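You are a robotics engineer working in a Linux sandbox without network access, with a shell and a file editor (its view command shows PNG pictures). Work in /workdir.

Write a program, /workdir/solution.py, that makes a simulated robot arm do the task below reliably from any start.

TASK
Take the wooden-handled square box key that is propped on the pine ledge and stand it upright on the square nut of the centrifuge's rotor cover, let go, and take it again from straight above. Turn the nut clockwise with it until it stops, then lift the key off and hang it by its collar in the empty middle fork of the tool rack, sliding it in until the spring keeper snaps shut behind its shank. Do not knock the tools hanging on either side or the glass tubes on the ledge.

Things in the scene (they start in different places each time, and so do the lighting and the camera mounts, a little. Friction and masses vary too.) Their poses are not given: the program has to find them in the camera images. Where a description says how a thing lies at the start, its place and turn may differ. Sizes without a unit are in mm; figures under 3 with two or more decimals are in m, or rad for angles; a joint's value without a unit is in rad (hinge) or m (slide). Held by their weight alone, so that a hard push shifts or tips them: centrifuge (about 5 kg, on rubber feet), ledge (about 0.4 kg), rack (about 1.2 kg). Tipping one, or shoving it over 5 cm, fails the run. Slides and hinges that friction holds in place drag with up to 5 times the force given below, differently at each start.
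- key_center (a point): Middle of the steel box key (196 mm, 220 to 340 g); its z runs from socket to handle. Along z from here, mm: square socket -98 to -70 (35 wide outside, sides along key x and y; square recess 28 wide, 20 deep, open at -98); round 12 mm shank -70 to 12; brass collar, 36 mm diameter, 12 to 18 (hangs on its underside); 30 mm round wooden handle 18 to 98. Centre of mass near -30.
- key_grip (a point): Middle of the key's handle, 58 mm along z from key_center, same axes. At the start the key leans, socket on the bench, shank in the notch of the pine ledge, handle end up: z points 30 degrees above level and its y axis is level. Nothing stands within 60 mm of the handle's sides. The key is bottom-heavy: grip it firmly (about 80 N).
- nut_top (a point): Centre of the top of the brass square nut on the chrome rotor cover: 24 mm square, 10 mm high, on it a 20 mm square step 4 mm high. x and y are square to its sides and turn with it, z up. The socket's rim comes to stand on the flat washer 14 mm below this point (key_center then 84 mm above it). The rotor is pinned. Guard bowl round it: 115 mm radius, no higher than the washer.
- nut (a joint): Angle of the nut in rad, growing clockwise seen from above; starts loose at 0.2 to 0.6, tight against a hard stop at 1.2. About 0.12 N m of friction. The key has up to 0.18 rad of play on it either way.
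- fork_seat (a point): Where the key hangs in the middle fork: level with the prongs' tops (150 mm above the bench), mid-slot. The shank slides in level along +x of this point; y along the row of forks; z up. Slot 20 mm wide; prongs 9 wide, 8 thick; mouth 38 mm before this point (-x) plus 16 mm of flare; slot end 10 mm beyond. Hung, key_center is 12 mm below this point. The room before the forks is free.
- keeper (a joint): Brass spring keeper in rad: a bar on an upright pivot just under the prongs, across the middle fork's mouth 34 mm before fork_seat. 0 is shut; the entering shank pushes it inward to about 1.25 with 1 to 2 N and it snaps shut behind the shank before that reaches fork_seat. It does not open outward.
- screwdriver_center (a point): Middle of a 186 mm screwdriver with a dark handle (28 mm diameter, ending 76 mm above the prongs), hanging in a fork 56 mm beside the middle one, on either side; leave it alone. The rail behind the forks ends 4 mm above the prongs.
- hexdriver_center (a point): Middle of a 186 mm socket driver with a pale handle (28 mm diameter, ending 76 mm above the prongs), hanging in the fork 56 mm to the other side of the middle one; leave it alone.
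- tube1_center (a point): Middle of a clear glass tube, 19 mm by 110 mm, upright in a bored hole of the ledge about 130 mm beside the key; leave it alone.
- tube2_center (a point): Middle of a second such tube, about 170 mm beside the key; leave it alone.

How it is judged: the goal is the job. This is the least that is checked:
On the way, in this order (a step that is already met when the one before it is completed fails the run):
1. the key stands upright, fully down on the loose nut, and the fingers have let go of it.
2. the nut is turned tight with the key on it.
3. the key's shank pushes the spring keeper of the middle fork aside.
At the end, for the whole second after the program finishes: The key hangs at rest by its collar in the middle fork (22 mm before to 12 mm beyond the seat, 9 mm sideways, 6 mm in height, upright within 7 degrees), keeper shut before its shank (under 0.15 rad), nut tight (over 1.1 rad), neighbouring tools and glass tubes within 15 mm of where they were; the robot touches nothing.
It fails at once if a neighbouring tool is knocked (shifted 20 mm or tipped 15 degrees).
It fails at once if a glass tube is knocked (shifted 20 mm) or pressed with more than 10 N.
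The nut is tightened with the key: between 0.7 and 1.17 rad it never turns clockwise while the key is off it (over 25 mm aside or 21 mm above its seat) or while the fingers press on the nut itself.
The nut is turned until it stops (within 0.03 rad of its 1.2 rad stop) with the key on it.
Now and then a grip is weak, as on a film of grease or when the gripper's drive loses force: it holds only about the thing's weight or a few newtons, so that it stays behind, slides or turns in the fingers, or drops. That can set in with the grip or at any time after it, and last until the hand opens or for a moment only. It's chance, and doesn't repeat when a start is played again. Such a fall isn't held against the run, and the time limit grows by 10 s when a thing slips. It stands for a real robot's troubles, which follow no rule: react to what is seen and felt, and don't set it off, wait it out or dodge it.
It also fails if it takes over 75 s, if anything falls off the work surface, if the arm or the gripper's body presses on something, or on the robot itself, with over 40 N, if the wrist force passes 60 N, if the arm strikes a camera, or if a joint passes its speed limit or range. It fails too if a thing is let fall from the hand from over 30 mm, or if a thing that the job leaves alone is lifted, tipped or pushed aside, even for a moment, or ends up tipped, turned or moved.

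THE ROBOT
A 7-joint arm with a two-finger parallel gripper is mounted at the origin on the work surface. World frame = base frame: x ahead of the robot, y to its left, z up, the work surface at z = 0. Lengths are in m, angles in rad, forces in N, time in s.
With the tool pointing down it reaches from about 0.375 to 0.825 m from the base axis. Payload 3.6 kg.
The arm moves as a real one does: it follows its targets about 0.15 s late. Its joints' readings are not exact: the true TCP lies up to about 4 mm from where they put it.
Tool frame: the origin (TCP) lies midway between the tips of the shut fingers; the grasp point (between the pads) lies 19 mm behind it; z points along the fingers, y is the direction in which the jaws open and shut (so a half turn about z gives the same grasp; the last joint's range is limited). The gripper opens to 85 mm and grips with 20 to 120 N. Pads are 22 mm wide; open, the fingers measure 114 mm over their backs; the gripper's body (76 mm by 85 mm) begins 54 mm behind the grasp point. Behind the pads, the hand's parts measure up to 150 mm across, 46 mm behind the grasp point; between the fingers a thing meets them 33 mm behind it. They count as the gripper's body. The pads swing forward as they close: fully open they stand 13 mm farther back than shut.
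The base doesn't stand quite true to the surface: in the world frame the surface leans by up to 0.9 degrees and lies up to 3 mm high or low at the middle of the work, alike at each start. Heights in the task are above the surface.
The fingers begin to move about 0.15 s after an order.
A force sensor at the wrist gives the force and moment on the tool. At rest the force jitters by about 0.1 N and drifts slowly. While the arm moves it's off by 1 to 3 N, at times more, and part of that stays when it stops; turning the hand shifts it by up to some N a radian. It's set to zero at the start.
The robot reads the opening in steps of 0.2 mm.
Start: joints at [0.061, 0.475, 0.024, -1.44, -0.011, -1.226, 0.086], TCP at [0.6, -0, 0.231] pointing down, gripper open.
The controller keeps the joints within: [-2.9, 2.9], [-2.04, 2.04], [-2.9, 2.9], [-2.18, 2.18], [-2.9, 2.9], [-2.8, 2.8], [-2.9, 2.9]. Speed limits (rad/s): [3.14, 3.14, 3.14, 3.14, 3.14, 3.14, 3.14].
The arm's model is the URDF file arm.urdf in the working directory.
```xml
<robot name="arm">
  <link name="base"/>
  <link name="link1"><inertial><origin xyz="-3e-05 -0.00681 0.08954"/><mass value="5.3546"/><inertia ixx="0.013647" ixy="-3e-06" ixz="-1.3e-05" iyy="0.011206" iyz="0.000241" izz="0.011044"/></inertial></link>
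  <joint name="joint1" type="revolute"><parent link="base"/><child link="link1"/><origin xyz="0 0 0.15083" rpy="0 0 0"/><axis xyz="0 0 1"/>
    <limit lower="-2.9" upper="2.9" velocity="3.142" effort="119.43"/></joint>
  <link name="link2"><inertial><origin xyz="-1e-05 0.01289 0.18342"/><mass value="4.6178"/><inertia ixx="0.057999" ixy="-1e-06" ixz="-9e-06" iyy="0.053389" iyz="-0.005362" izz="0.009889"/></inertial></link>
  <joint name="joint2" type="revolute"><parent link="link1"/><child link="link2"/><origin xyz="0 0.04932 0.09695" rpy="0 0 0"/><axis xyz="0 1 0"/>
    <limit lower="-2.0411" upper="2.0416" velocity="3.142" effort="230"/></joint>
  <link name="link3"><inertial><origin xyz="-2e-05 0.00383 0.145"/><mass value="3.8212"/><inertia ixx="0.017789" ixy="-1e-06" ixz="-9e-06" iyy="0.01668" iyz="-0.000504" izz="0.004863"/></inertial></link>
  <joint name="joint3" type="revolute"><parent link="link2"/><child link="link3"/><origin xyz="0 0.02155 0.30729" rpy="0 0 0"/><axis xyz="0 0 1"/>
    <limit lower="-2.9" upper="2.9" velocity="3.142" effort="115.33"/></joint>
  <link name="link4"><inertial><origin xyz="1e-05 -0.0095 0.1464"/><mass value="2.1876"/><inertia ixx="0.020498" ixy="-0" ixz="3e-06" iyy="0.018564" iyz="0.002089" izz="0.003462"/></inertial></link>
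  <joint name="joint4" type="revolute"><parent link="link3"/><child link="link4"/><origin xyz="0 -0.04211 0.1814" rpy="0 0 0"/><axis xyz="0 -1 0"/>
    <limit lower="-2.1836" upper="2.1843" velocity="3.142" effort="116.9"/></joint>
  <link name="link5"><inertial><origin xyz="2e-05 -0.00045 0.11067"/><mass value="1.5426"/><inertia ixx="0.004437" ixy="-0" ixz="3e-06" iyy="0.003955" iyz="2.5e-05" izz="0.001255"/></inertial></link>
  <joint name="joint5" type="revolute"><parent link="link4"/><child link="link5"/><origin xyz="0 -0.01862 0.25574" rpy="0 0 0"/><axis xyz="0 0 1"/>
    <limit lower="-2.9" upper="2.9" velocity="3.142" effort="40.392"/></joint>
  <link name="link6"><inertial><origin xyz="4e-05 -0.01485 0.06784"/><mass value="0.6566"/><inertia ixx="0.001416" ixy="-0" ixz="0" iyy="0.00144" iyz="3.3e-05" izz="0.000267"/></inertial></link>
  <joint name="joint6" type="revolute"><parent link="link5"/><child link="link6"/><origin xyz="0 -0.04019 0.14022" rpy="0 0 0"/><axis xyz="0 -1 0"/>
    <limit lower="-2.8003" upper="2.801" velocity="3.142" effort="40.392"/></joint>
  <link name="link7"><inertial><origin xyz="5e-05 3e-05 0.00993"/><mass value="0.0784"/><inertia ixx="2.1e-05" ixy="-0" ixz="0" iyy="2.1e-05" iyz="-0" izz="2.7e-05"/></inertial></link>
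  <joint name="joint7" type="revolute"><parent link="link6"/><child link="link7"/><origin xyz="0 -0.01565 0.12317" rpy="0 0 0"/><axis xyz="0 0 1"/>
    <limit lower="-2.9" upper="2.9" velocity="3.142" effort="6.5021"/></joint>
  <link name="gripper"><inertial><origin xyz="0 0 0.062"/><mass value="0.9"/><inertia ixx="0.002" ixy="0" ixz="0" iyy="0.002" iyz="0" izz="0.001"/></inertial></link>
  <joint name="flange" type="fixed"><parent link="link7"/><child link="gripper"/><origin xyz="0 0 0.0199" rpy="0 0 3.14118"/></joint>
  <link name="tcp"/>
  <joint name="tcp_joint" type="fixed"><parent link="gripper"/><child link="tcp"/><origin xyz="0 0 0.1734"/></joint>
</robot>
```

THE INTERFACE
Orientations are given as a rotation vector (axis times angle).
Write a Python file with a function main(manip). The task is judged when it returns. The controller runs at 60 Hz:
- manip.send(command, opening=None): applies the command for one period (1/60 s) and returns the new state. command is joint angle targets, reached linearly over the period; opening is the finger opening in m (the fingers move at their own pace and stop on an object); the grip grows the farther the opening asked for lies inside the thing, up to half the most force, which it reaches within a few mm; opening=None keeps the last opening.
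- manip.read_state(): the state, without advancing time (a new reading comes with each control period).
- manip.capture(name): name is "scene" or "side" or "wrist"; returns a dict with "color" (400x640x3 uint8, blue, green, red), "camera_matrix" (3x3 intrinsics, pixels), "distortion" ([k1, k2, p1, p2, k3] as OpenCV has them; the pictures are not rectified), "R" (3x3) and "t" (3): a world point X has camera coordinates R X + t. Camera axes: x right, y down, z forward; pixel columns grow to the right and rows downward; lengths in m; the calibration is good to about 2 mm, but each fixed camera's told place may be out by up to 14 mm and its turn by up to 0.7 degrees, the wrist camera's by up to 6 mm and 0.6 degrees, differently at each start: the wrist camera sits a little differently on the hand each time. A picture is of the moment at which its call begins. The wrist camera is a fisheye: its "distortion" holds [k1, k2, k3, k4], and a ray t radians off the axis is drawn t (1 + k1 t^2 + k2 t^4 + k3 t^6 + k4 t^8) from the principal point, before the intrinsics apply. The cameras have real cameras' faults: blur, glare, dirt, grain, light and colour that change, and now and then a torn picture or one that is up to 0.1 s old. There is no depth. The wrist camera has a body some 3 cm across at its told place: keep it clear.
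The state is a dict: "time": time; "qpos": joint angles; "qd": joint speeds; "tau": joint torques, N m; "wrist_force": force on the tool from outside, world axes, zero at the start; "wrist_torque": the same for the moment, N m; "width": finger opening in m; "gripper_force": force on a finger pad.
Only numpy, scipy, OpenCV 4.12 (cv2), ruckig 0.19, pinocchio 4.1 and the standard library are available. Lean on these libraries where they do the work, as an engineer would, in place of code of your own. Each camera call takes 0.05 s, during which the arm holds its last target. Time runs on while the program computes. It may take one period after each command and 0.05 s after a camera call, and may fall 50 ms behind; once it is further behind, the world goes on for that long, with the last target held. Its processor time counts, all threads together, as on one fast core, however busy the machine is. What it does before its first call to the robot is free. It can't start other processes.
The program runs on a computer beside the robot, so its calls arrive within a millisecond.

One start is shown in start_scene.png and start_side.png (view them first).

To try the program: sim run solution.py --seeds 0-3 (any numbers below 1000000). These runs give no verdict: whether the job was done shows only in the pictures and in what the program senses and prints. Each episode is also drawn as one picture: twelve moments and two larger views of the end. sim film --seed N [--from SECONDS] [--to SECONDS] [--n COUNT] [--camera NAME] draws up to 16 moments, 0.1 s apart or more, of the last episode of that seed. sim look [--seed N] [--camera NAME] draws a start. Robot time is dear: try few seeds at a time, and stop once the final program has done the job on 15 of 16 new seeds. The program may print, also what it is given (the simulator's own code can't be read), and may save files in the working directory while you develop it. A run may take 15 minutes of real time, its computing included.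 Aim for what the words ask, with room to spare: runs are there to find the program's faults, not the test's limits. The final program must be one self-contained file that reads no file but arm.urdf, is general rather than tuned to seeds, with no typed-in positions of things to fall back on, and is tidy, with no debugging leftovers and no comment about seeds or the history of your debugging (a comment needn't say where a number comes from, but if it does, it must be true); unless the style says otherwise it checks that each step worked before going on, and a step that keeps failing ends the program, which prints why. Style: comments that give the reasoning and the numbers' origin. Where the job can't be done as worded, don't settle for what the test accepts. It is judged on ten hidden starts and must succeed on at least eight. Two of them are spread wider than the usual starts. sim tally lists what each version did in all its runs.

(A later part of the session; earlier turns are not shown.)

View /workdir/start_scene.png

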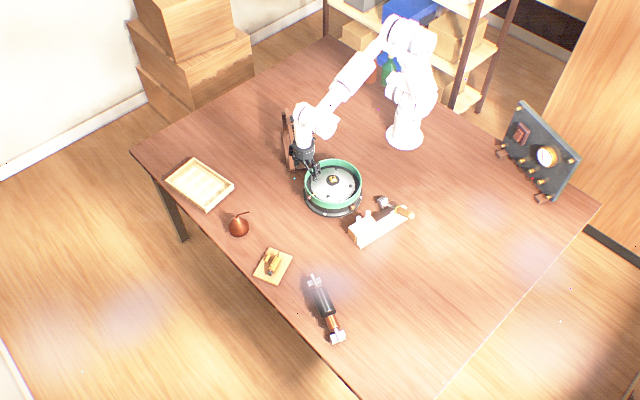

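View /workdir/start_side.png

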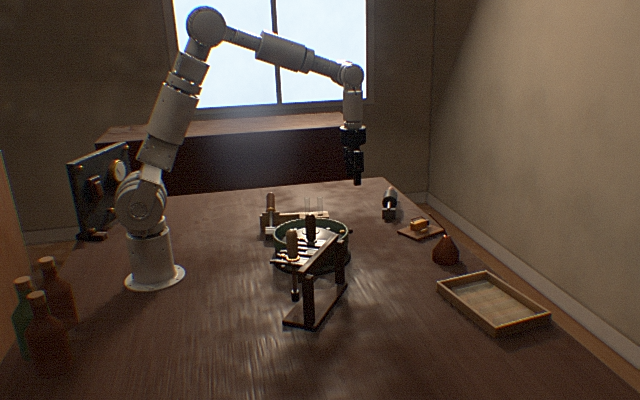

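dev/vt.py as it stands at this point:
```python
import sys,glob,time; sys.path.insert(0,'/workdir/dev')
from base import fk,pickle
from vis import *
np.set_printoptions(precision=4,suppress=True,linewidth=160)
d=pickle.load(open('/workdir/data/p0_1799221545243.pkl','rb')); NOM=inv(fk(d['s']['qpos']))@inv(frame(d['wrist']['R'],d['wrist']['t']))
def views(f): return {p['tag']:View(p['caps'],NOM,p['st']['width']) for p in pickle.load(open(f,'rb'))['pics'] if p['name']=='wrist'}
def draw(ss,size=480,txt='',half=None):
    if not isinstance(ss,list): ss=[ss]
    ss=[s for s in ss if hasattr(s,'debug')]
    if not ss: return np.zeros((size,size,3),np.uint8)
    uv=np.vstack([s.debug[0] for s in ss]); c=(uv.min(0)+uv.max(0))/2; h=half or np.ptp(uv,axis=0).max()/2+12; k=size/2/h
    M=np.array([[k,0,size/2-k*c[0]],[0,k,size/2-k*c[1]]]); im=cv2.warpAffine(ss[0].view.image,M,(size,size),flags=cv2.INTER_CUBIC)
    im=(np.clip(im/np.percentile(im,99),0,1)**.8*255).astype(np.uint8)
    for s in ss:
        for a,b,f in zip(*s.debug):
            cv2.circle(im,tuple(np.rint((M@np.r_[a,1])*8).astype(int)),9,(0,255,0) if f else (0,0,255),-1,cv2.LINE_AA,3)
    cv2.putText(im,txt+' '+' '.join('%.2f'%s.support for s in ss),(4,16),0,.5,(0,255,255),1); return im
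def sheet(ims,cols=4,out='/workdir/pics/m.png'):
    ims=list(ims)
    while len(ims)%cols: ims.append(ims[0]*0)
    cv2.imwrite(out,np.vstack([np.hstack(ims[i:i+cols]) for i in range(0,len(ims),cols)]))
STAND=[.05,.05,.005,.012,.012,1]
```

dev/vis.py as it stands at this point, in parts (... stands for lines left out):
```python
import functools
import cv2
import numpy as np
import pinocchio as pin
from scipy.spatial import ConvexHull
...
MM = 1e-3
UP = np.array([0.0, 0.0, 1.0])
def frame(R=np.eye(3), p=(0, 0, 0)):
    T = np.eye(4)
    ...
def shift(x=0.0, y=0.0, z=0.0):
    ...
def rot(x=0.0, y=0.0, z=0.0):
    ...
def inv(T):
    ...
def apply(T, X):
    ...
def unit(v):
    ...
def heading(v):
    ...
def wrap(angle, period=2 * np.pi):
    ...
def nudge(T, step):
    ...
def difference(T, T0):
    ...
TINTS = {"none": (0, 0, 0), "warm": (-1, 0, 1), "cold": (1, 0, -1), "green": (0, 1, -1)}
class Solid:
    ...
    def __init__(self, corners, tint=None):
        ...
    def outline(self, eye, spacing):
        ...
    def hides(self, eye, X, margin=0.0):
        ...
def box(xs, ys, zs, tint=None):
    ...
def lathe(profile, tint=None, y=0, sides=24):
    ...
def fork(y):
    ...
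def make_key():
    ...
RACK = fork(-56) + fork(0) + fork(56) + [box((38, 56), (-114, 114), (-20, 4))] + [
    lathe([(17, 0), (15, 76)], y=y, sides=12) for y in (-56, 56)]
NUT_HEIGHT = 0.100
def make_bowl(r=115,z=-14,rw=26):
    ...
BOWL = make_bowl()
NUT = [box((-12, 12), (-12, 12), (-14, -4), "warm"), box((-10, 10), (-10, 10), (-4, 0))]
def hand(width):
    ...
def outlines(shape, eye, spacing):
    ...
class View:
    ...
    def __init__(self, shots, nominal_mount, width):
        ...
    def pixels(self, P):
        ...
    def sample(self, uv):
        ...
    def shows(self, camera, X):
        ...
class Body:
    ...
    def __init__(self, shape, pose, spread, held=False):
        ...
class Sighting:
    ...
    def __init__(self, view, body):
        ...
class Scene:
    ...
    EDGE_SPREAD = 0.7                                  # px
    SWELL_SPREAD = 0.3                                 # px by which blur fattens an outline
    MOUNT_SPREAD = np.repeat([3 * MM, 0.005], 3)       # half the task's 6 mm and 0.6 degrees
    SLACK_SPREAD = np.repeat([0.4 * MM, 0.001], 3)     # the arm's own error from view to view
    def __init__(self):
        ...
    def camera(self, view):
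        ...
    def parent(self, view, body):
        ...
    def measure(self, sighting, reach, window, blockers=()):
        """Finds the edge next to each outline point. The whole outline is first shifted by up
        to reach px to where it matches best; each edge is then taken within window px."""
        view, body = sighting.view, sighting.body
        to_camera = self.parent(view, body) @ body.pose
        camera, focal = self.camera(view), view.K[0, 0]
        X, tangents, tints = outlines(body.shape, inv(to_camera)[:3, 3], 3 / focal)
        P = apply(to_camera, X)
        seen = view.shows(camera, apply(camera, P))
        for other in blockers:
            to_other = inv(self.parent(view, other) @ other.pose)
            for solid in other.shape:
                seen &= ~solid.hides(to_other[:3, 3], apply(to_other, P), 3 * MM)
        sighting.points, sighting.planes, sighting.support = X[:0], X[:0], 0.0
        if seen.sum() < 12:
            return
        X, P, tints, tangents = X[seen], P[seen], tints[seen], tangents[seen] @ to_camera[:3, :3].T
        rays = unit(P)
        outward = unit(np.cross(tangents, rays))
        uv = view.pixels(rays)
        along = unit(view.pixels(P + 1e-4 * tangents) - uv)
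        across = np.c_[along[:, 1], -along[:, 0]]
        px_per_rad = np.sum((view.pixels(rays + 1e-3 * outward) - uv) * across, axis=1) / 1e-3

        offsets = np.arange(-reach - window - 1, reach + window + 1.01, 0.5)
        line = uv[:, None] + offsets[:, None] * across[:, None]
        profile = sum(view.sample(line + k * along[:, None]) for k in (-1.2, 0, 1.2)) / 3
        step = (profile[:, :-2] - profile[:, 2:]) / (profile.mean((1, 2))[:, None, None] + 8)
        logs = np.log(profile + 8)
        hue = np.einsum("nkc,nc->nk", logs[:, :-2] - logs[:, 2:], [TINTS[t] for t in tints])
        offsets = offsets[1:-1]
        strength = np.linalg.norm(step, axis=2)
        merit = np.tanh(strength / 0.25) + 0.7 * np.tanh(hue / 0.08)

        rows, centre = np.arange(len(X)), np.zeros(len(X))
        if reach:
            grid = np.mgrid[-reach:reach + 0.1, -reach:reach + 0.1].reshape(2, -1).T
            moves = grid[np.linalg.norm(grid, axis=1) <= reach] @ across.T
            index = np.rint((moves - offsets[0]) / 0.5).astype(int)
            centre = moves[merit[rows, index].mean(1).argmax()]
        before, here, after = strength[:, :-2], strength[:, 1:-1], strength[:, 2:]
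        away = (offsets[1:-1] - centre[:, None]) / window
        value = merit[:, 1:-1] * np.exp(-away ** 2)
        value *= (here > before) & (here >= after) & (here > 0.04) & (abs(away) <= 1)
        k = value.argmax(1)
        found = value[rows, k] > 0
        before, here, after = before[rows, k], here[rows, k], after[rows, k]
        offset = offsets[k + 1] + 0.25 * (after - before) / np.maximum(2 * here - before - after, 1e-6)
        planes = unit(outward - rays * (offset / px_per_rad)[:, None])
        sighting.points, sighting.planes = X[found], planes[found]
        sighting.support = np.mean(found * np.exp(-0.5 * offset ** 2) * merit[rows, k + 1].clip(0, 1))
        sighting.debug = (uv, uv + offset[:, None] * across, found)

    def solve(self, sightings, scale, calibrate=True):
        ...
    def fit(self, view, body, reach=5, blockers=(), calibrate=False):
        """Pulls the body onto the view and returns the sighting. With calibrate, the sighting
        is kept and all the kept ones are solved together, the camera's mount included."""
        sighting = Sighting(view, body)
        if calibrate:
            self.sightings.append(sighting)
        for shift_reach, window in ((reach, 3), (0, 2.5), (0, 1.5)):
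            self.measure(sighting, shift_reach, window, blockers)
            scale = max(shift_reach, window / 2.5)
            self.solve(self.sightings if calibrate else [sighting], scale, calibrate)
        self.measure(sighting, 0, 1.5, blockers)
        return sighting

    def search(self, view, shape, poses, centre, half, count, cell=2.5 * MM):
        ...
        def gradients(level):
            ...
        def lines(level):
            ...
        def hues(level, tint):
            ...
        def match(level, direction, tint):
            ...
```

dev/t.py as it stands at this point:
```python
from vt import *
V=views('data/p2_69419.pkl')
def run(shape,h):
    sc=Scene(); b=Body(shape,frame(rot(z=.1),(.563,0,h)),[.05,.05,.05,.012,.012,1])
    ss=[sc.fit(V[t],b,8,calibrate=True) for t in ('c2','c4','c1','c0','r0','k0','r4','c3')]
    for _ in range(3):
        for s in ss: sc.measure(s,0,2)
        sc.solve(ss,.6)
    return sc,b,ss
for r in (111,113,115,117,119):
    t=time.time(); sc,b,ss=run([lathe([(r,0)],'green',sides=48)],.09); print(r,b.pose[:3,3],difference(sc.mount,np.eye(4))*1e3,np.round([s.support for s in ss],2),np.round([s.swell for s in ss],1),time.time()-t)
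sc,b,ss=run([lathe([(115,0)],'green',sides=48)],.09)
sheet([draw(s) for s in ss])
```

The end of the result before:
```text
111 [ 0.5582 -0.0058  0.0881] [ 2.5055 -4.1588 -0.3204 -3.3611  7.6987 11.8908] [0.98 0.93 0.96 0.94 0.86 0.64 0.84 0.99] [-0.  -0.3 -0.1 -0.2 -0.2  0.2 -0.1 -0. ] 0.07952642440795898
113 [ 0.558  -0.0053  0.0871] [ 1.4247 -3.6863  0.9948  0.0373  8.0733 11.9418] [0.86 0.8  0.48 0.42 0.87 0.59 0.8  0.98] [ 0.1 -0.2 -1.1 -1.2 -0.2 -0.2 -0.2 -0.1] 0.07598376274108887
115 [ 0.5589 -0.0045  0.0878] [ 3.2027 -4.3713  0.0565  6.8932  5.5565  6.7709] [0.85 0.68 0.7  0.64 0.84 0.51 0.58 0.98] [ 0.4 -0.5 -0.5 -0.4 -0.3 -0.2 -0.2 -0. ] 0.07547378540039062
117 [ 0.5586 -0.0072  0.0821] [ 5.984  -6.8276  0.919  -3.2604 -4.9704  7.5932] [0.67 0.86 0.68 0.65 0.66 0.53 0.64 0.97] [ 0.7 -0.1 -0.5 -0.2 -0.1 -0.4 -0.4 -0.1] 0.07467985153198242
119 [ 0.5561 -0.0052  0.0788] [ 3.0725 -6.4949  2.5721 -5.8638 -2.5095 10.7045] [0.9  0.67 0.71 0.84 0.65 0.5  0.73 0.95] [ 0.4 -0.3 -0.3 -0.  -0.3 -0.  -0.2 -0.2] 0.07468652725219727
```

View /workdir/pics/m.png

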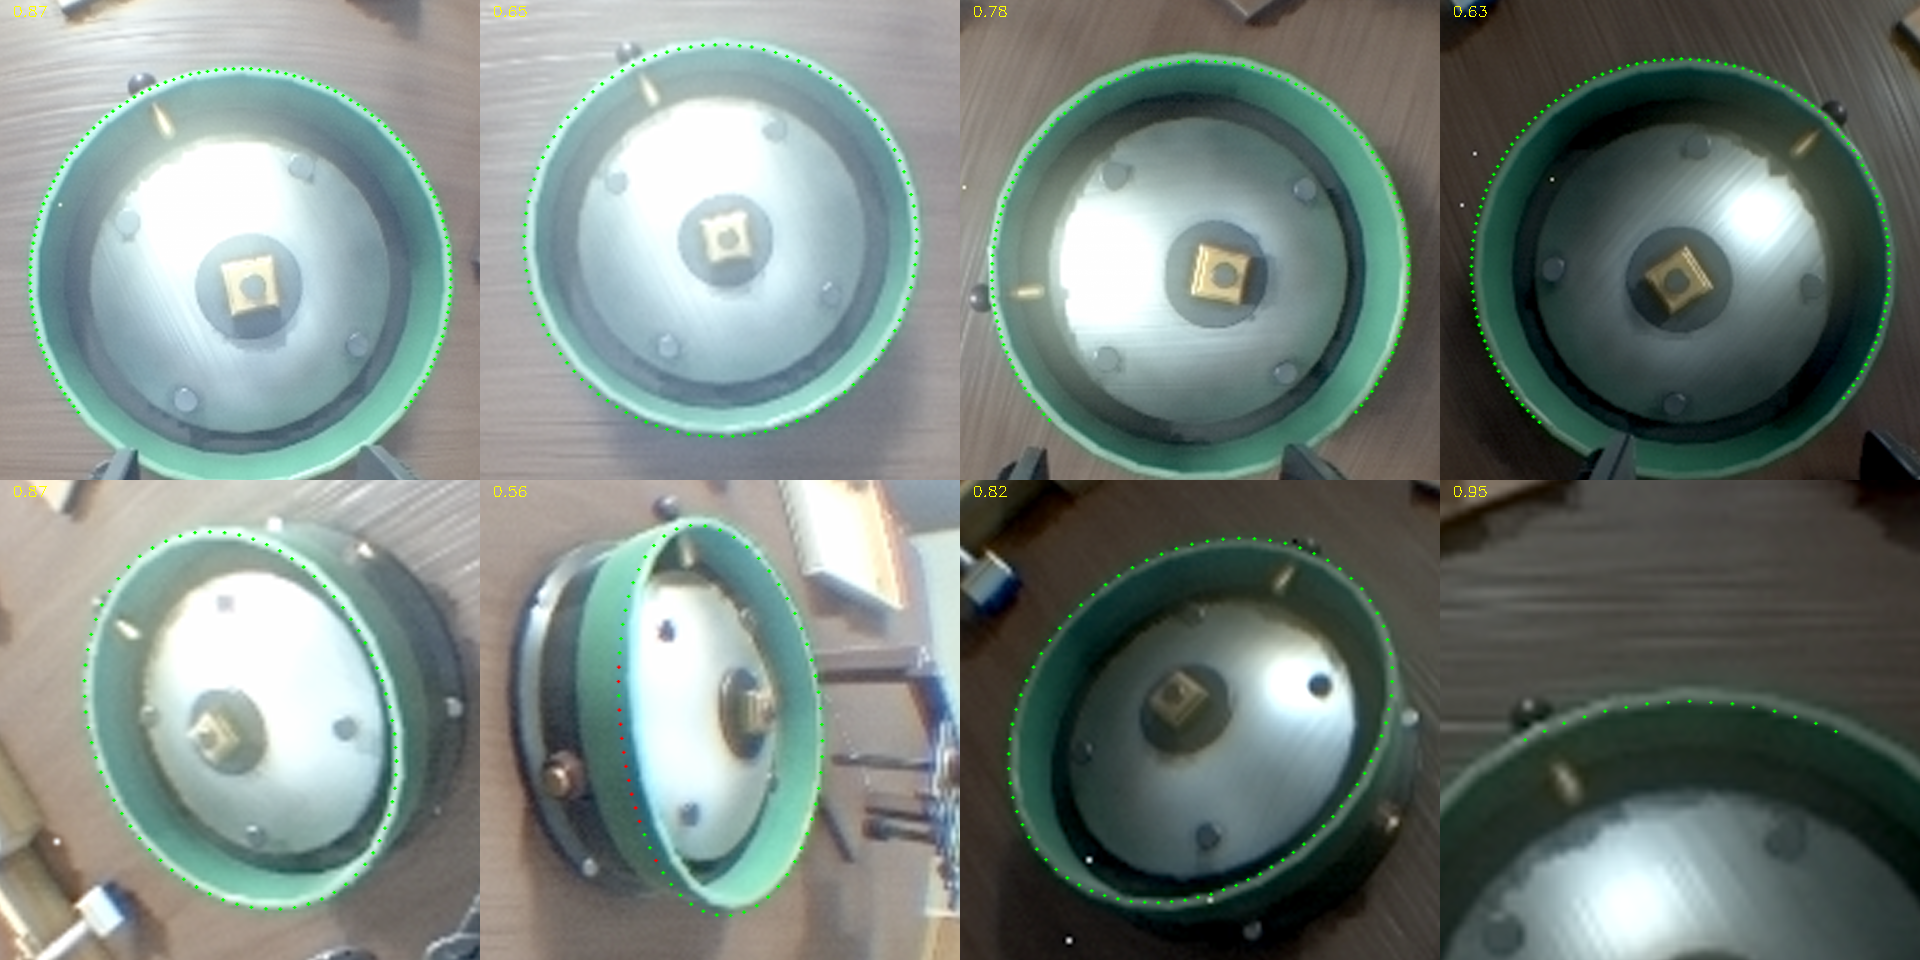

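```bash
cd /workdir; python3 - <<'E'
s=open('dev/vis.py').read()
s=s.replace("merit = np.tanh(strength / 0.25) + 0.7 * np.tanh(hue / 0.08)","merit = strength / (strength + 0.25) + hue / (abs(hue) + 0.12)")
s=s.replace("merit[rows, k + 1].clip(0, 1))","(2 * merit[rows, k + 1]).clip(0, 1))")
open('dev/vis.py','w').write(s)
E
cat > dev/t.py <<'E'
from vt import *
V=views('data/p2_69419.pkl')
def cost(sc,ss):
    return np.mean([np.median(np.linalg.norm(s.debug[0]-s.debug[1],axis=1)[s.debug[2]]) for s in ss])
def run(shape,h,tags=('c2','c4','c1','c0','r0','k0','r4','c3'),mount=None):
    sc=Scene(); b=Body(shape,frame(rot(z=.1),(.559,-.005,h)),[.05,.05,.05,.012,.012,1])
    ss=[sc.fit(V[t],b,5,calibrate=True) for t in tags]
    for w in (3,3,2,2,2):
        for s in ss: sc.measure(s,0,w)
        sc.solve(ss,.6)
    return sc,b,ss
for r in (107,109,110,111,112,113,115):
    sc,b,ss=run([lathe([(r,0)],'green',sides=48)],.088-(r-111)*.0018); print(r,b.pose[:3,3],difference(sc.mount,np.eye(4))*1e3,np.round([s.support for s in ss],2),np.round([s.swell for s in ss],1),cost(sc,ss))
for r in (24,25,26,27,28):
  for dz in (0,4,8):
    sc,b,ss=run([lathe([(111,-14-dz)],'green',sides=48),lathe([(r,-14)],'none')]+NUT,.102+dz*.001); print(r,dz,b.pose[:3,3],difference(sc.mount,np.eye(4))*1e3,np.round([s.support for s in ss],2),cost(sc,ss))
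sc,b,ss=run([lathe([(111,-14)],'green',sides=48),lathe([(26,-14)],'none')]+NUT,.102)
sheet([draw(s) for s in ss])
E
export OMP_NUM_THREADS=1; python3 dev/t.py
```

View /workdir/pics/m.png

```text
107 [ 0.5593 -0.007   0.0961] [ 7.0228 -1.8328 -2.5647  5.3058 -7.5617  8.6817] [0.88 0.82 0.94 0.87 0.92 0.52 0.89 0.99] [ 0.4  0.5  0.2  0.4  0.2 -0.3  0.3  0.1] 0.3851441827060711
109 [ 0.5591 -0.0058  0.0915] [ 4.5265 -1.8372 -1.8966  4.3251 -0.113  12.7917] [0.82 0.94 0.9  0.87 0.97 0.7  0.96 0.99] [ 0.5  0.3  0.3  0.4 -0.  -0.   0.1  0. ] 0.2733226409131771
110 [ 0.5587 -0.0054  0.0897] [ 4.0562 -2.1325 -1.4798  3.1995  1.3567 12.5312] [0.89 0.99 0.94 0.92 0.95 0.64 0.95 0.99] [ 0.4  0.1  0.2  0.2 -0.2  0.  -0.1  0. ] 0.21144256554115903
111 [ 0.5586 -0.0053  0.0881] [ 3.8564 -2.5484 -0.8721  1.9055  1.7045 12.7311] [0.96 0.97 0.96 0.97 0.86 0.59 0.86 0.99] [ 0.2 -0.2 -0.   0.  -0.4 -0.1 -0.3  0. ] 0.22771059721231804
112 [ 0.5582 -0.0054  0.0867] [ 3.6193 -2.9291 -0.3601  0.7206  2.6053 11.649 ] [0.98 0.86 0.92 0.93 0.69 0.6  0.69 0.99] [-0.1 -0.5 -0.3 -0.2 -0.7 -0.1 -0.6 -0. ] 0.43459985893147474
113 [ 0.5581 -0.0052  0.0855] [ 1.8672 -4.2983  0.9832 -2.8512  7.873  15.059 ] [0.8  0.6  0.71 0.63 0.86 0.59 0.77 0.99] [-0.6 -0.9 -0.7 -0.8 -0.3 -0.2 -0.4 -0.1] 0.6140651673086706
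115 [ 0.5582 -0.0031  0.0797] [ 1.1162 -5.1819  1.9611 -7.7112 11.9169 13.1366] [0.87 0.84 0.73 0.74 0.75 0.53 0.84 0.96] [-0.4 -0.2 -0.6 -0.6 -0.5  0.4 -0.  -0.1] 0.5170380074885846
24 0 [ 0.5603 -0.0051  0.1013] [ 3.542  -2.34   -0.8071  2.1621  1.6405 15.3966] [0.73 0.88 0.81 0.8  0.82 0.59 0.78 0.99] 0.31582205835036425
24 4 [ 0.5599 -0.005   0.1057] [ 3.7851 -2.1501 -0.8014  2.8901  1.4052 14.0853] [0.77 0.88 0.78 0.8  0.81 0.61 0.8  0.99] 0.28989487280432574
24 8 [ 0.5595 -0.0053  0.1099] [ 2.5344 -2.6107 -0.8077  1.8283  4.8671 14.7419] [0.76 0.88 0.76 0.81 0.74 0.59 0.77 0.99] 0.362474221959305
25 0 [ 0.5594 -0.0052  0.1017] [ 3.6595 -2.1418 -0.8645  2.8917  1.7142 14.1684] [0.78 0.9  0.81 0.81 0.82 0.59 0.81 0.99] 0.2867267923371793
25 4 [ 0.559 -0.005  0.106] [ 3.8539 -2.1178 -0.9178  2.9493  1.4014 13.227 ] [0.79 0.91 0.8  0.82 0.8  0.63 0.83 0.99] 0.27817661221497436
25 8 [ 0.5584 -0.0054  0.1097] [ 3.3417 -3.1286 -1.2696 -0.1544  3.1618 13.4494] [0.72 0.93 0.8  0.77 0.77 0.61 0.78 0.99] 0.3914235527548292
26 0 [ 0.5584 -0.0054  0.102 ] [ 3.6833 -1.9843 -1.0842  3.2196  2.2643 12.6216] [0.78 0.94 0.82 0.84 0.81 0.6  0.84 0.99] 0.3337691363308886
26 4 [ 0.5581 -0.0053  0.1058] [ 3.9165 -2.4878 -1.274   1.651   1.7309 12.2074] [0.77 0.94 0.84 0.83 0.79 0.65 0.83 0.99] 0.3462042783984264
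26 8 [ 0.5584 -0.0054  0.1098] [ 4.3287 -3.1481 -1.1149  0.0146  0.7166 12.7277] [0.86 0.94 0.89 0.89 0.79 0.59 0.8  0.99] 0.30594184999907315
27 0 [ 0.5578 -0.0057  0.1023] [ 3.8464 -1.9146 -1.1327  3.4508  2.2355 11.7662] [0.86 0.95 0.92 0.9  0.79 0.63 0.85 0.99] 0.3291143038735045
27 4 [ 0.5581 -0.0056  0.1065] [ 4.3608 -2.375  -0.8982  2.651   0.9893 11.7342] [0.91 0.94 0.93 0.93 0.75 0.64 0.8  0.99] 0.3108172136059783
27 8 [ 0.5588 -0.0055  0.1105] [ 4.6616 -3.0364 -0.6502  1.081   0.1841 12.2314] [0.86 0.91 0.85 0.89 0.75 0.57 0.76 0.99] 0.39106792065233564
28 0 [ 0.5578 -0.0058  0.103 ] [ 4.0097 -1.7335 -0.6305  4.8213  1.9884 11.6776] [0.89 0.9  0.91 0.91 0.76 0.63 0.82 0.99] 0.3657469751704815
28 4 [ 0.5584 -0.0056  0.1072] [ 4.5338 -2.2698 -0.5014  3.6307  0.6225 11.2711] [0.81 0.87 0.79 0.82 0.73 0.61 0.77 0.99] 0.4896450380790639
28 8 [ 0.5591 -0.0053  0.1114] [ 4.6692 -2.3719 -0.4008  3.6279 -0.0727 11.1821] [0.72 0.84 0.66 0.72 0.73 0.56 0.74 0.99] 0.5719417283435944
```

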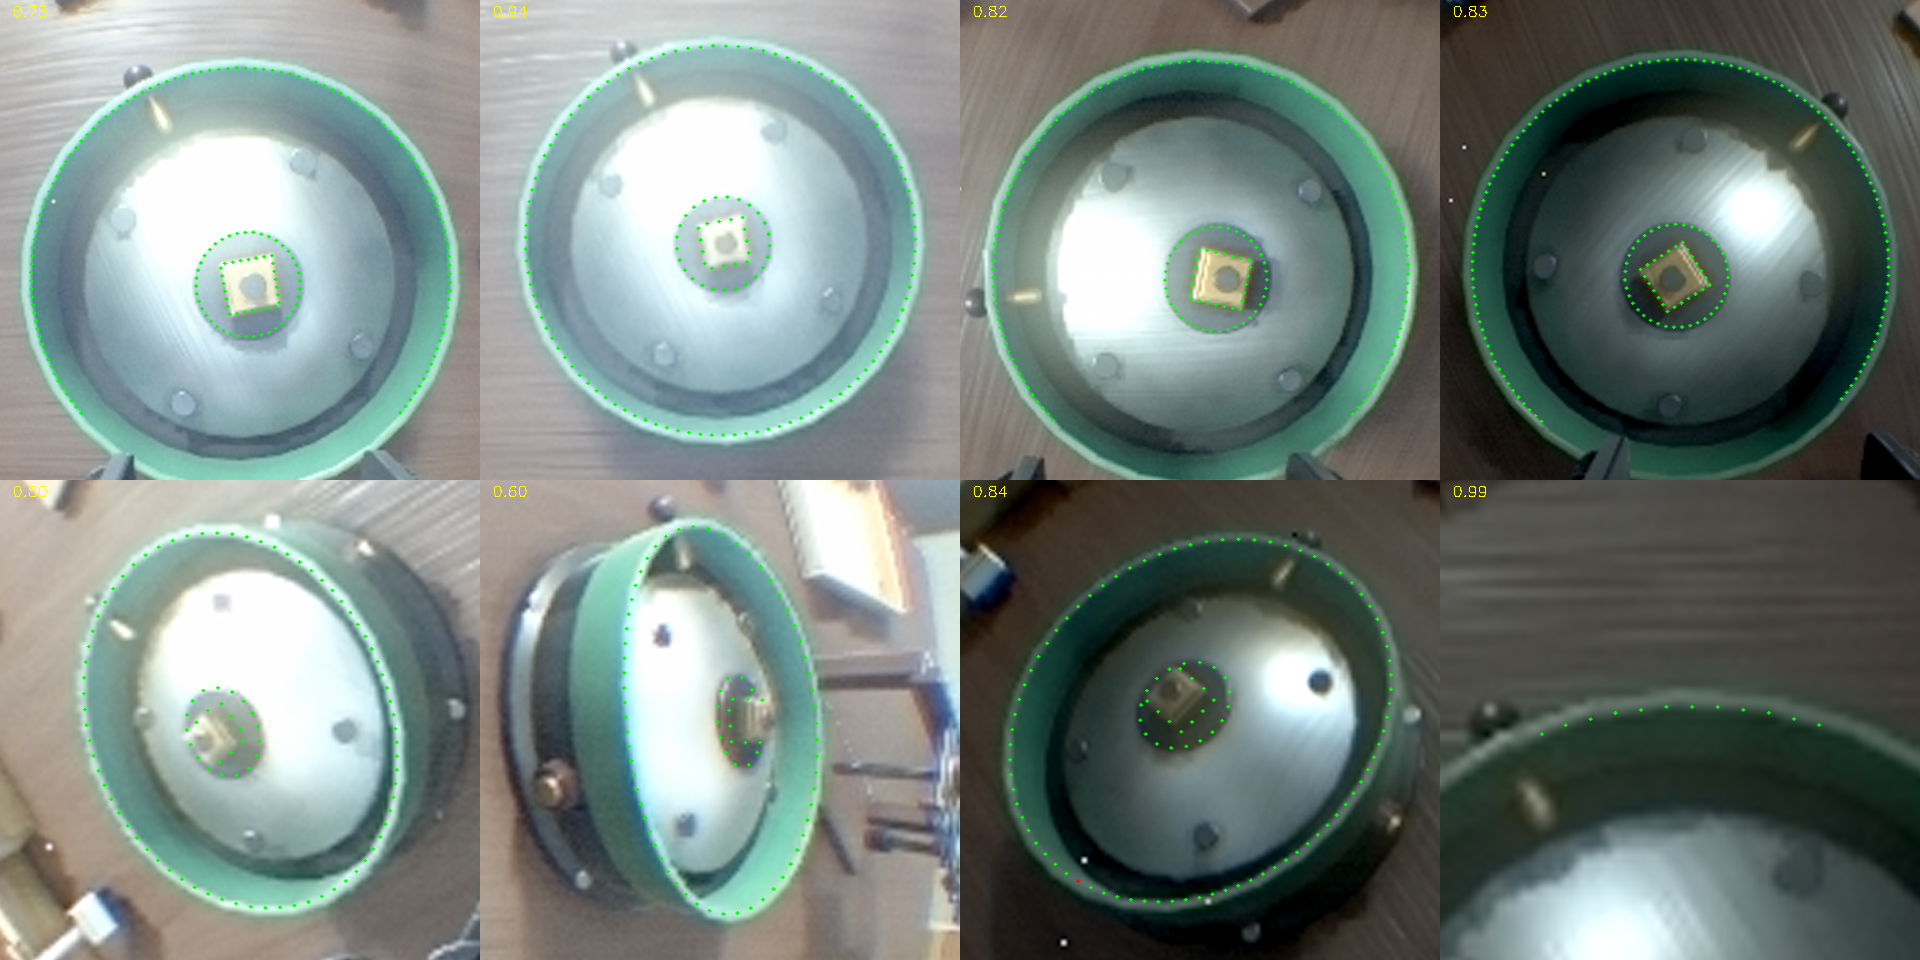

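```bash
cd /workdir; python3 - <<'E'
s=open('dev/vis.py').read()
old=s[s.index("            grid = np.mgrid"):s.index("            index = np.rint((moves")]
s=s.replace(old,'''            grid = np.mgrid[-reach:reach + 0.1, -reach:reach + 0.1, -3:3.1].reshape(3, -1).T
            grid = grid[np.linalg.norm(grid, axis=1) <= reach]
            radial = uv - uv.mean(0)
            growth = np.sum(radial * across, axis=1) / max(np.linalg.norm(radial, axis=1).max(), 60)
            moves = (grid @ np.c_[across, growth].T).clip(-reach, reach)
''')
s=s.replace("((reach, 3), (0, 2.5), (0, 1.5))","((reach, 2), (2, 2), (0, 1.5))")
open('dev/vis.py','w').write(s)
E
cat > dev/t.py <<'E'
from vt import *
V=views('data/p2_69419.pkl')
def cost(ss):
    return np.mean([np.median(np.linalg.norm(s.debug[0]-s.debug[1],axis=1)[s.debug[2]]) for s in ss])
tags=('c2','c4','c1','c0','r0','k0','r4','c3')
def run(shape,h,sc=None,tags=tags):
    sc=sc or Scene(); b=Body(shape,frame(rot(z=.1),(.559,-.005,h)),[.05,.05,.05,.012,.012,1])
    ss=[sc.fit(V[t],b,5,calibrate=True) for t in tags]
    for w in (2,2,2):
        for s in ss: sc.measure(s,0,w)
        sc.solve(sc.sightings,.6)
    return sc,b,ss
for ri,ro in [(109,114),(110,114),(110,115),(110.5,115),(110.5,115.5),(111,115),(111,116)]:
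    sc,b,ss=run([lathe([(ro,0)],'green',sides=48),lathe([(ri,0)],'none',sides=48)],.09); print(ri,ro,b.pose[:3,3],difference(sc.mount,np.eye(4))*1e3,np.round([s.support for s in ss],2),np.round([s.swell for s in ss],1),cost(ss))
for r in (26,27,28):
    sc,b,ss=run([lathe([(115,0)],'green',sides=48),lathe([(110.5,0)],'none',sides=48)],.09)
    sc,b2,s2=run([lathe([(r,-14)],'none')]+NUT,.108,sc,tags[:-1]); print(r,b.pose[:3,3],b2.pose[:3,3],pin.log3(b2.pose[:3,:3]),difference(sc.mount,np.eye(4))*1e3,np.round([s.support for s in s2],2),np.round([s.swell for s in s2],1),cost(s2))
    if r==27: ims=[draw(s) for s in s2]+[draw(ss[0])]
# rack and key
b=Body(RACK,frame(rot(z=-.42),(.545,-.305,.15)),STAND); s3=[sc.fit(V[t],b,6,calibrate=True) for t in ('r0','r1','r4','r2')]
print(b.pose[:3,3],pin.log3(b.pose[:3,:3]),difference(sc.mount,np.eye(4))*1e3); ims+=[draw(s) for s in s3]
P=[frame(rot(z=a)@rot(y=np.pi/3),(0,0,.0642)) for a in np.arange(0,6.28,.1)]
t=time.time(); c=sc.search(V['k0'],KEY,P,(.47,.35),.15,3); print(time.time()-t,[(p[:3,3],s) for p,s in c])
b=Body(KEY,c[0][0],STAND); s3=[sc.fit(V[t],b,5,calibrate=True) for t in ('k0','k1','c4','c2')]
print(b.pose,difference(sc.mount,np.eye(4))*1e3); ims+=[draw(s) for s in s3]
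sheet(ims)
E
export OMP_NUM_THREADS=1; python3 dev/t.py
```

View /workdir/pics/m.png

```text
109 114 [ 0.5599 -0.0048  0.0877] [ 3.7787 -2.5902  2.9901  6.0441  3.1532 10.7667] [0.96 0.96 0.96 0.94 0.81 0.62 0.75 0.65] [ 0.2  0.2 -0.1  0.  -0.2 -0.  -0.1 -0.1] 0.3461745799204182
110 114 [ 0.559  -0.0056  0.0883] [ 3.4149 -2.5757  2.1087  5.7423  4.8164 10.2139] [0.93 0.94 0.91 0.89 0.79 0.6  0.74 0.74] [ 0.1  0.  -0.1 -0.1 -0.1  0.  -0.1 -0.1] 0.44817543098597207
110 115 [ 0.5597 -0.0052  0.0863] [ 3.3117 -2.7333  3.5186  6.2622  4.9193 11.5749] [0.98 0.97 0.92 0.91 0.74 0.63 0.73 0.64] [-0.  -0.1 -0.3 -0.2 -0.4 -0.1 -0.2 -0.1] 0.40369458707370093
110.5 115 [ 0.559  -0.0056  0.0865] [ 3.2157 -2.9456  2.9499  4.9652  5.549  10.0765] [0.97 0.95 0.92 0.9  0.75 0.61 0.72 0.68] [ 0.  -0.1 -0.2 -0.2 -0.3  0.  -0.2 -0.1] 0.4497852433584173
110.5 115.5 [ 0.5596 -0.0052  0.0853] [ 3.0539 -3.1002  3.8072  4.7888  5.716  11.9072] [0.98 0.95 0.9  0.88 0.72 0.63 0.68 0.64] [-0.  -0.2 -0.3 -0.3 -0.3 -0.  -0.2 -0.2] 0.49412384348638394
111 115 [ 0.5583 -0.0056  0.0866] [ 2.9285 -3.4803  2.7062  2.8487  6.4792 10.8059] [0.92 0.88 0.88 0.86 0.75 0.65 0.7  0.73] [-0.1 -0.2 -0.2 -0.3 -0.2  0.  -0.2 -0.1] 0.46627482142129595
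111 116 [ 0.5588 -0.0058  0.0846] [ 3.1261 -3.822   3.3213  1.5446  4.1638 13.725 ] [0.98 0.94 0.94 0.9  0.77 0.62 0.68 0.63] [ 0.  -0.3 -0.2 -0.2 -0.3 -0.  -0.2 -0.2] 0.4476591622129038
26 [ 0.5589 -0.0057  0.087 ] [ 0.5582 -0.0059  0.1042] [-0.0047  0.0122  0.1984] [ 3.791  -3.1131  2.4602  4.2152  3.5399 10.3211] [0.69 0.86 0.74 0.76 0.54 0.74 0.7 ] [ 0.3  0.1  0.2  0.5 -0.3  0.  -0. ] 0.5508549790724564
27 [ 0.5589 -0.0056  0.0864] [ 0.5581 -0.0059  0.0992] [-0.0066  0.0181  0.1806] [ 3.5861 -2.9113  3.1128  4.8391  3.5783 12.0061] [0.79 0.9  0.9  0.86 0.74 0.64 0.83] [ 0.2 -0.1  0.1  0.2  0.1  0.2  0.2] 0.49118179201399614
28 [ 0.5591 -0.0055  0.0861] [ 0.558  -0.0059  0.0979] [-0.0038  0.0181  0.1795] [ 3.5231 -2.6011  3.2046  5.8457  3.1902 12.3409] [0.82 0.85 0.93 0.9  0.8  0.69 0.88] [-0.2 -0.3 -0.2 -0.2 -0.   0.   0. ] 0.3472726380908597
[ 0.5456 -0.3081  0.1532] [-0.0109 -0.0259 -0.4427] [ 3.4221 -2.6441  2.0419  4.6019  2.8343 13.6352]
0.14744353294372559 [(array([0.4875, 0.35  , 0.0642]), 0.9131761789321899), (array([0.485 , 0.365 , 0.0642]), 0.5248515605926514), (array([0.5775, 0.355 , 0.0642]), 0.5058202743530273)]
[[-0.0657 -0.9916 -0.1116  0.4871]
 [ 0.4861 -0.1295  0.8643  0.3489]
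 [-0.8714  0.0026  0.4905  0.0574]
 [ 0.      0.      0.      1.    ]] [ 3.5756 -2.7876  2.1777  4.0882  2.6664 12.7452]
```

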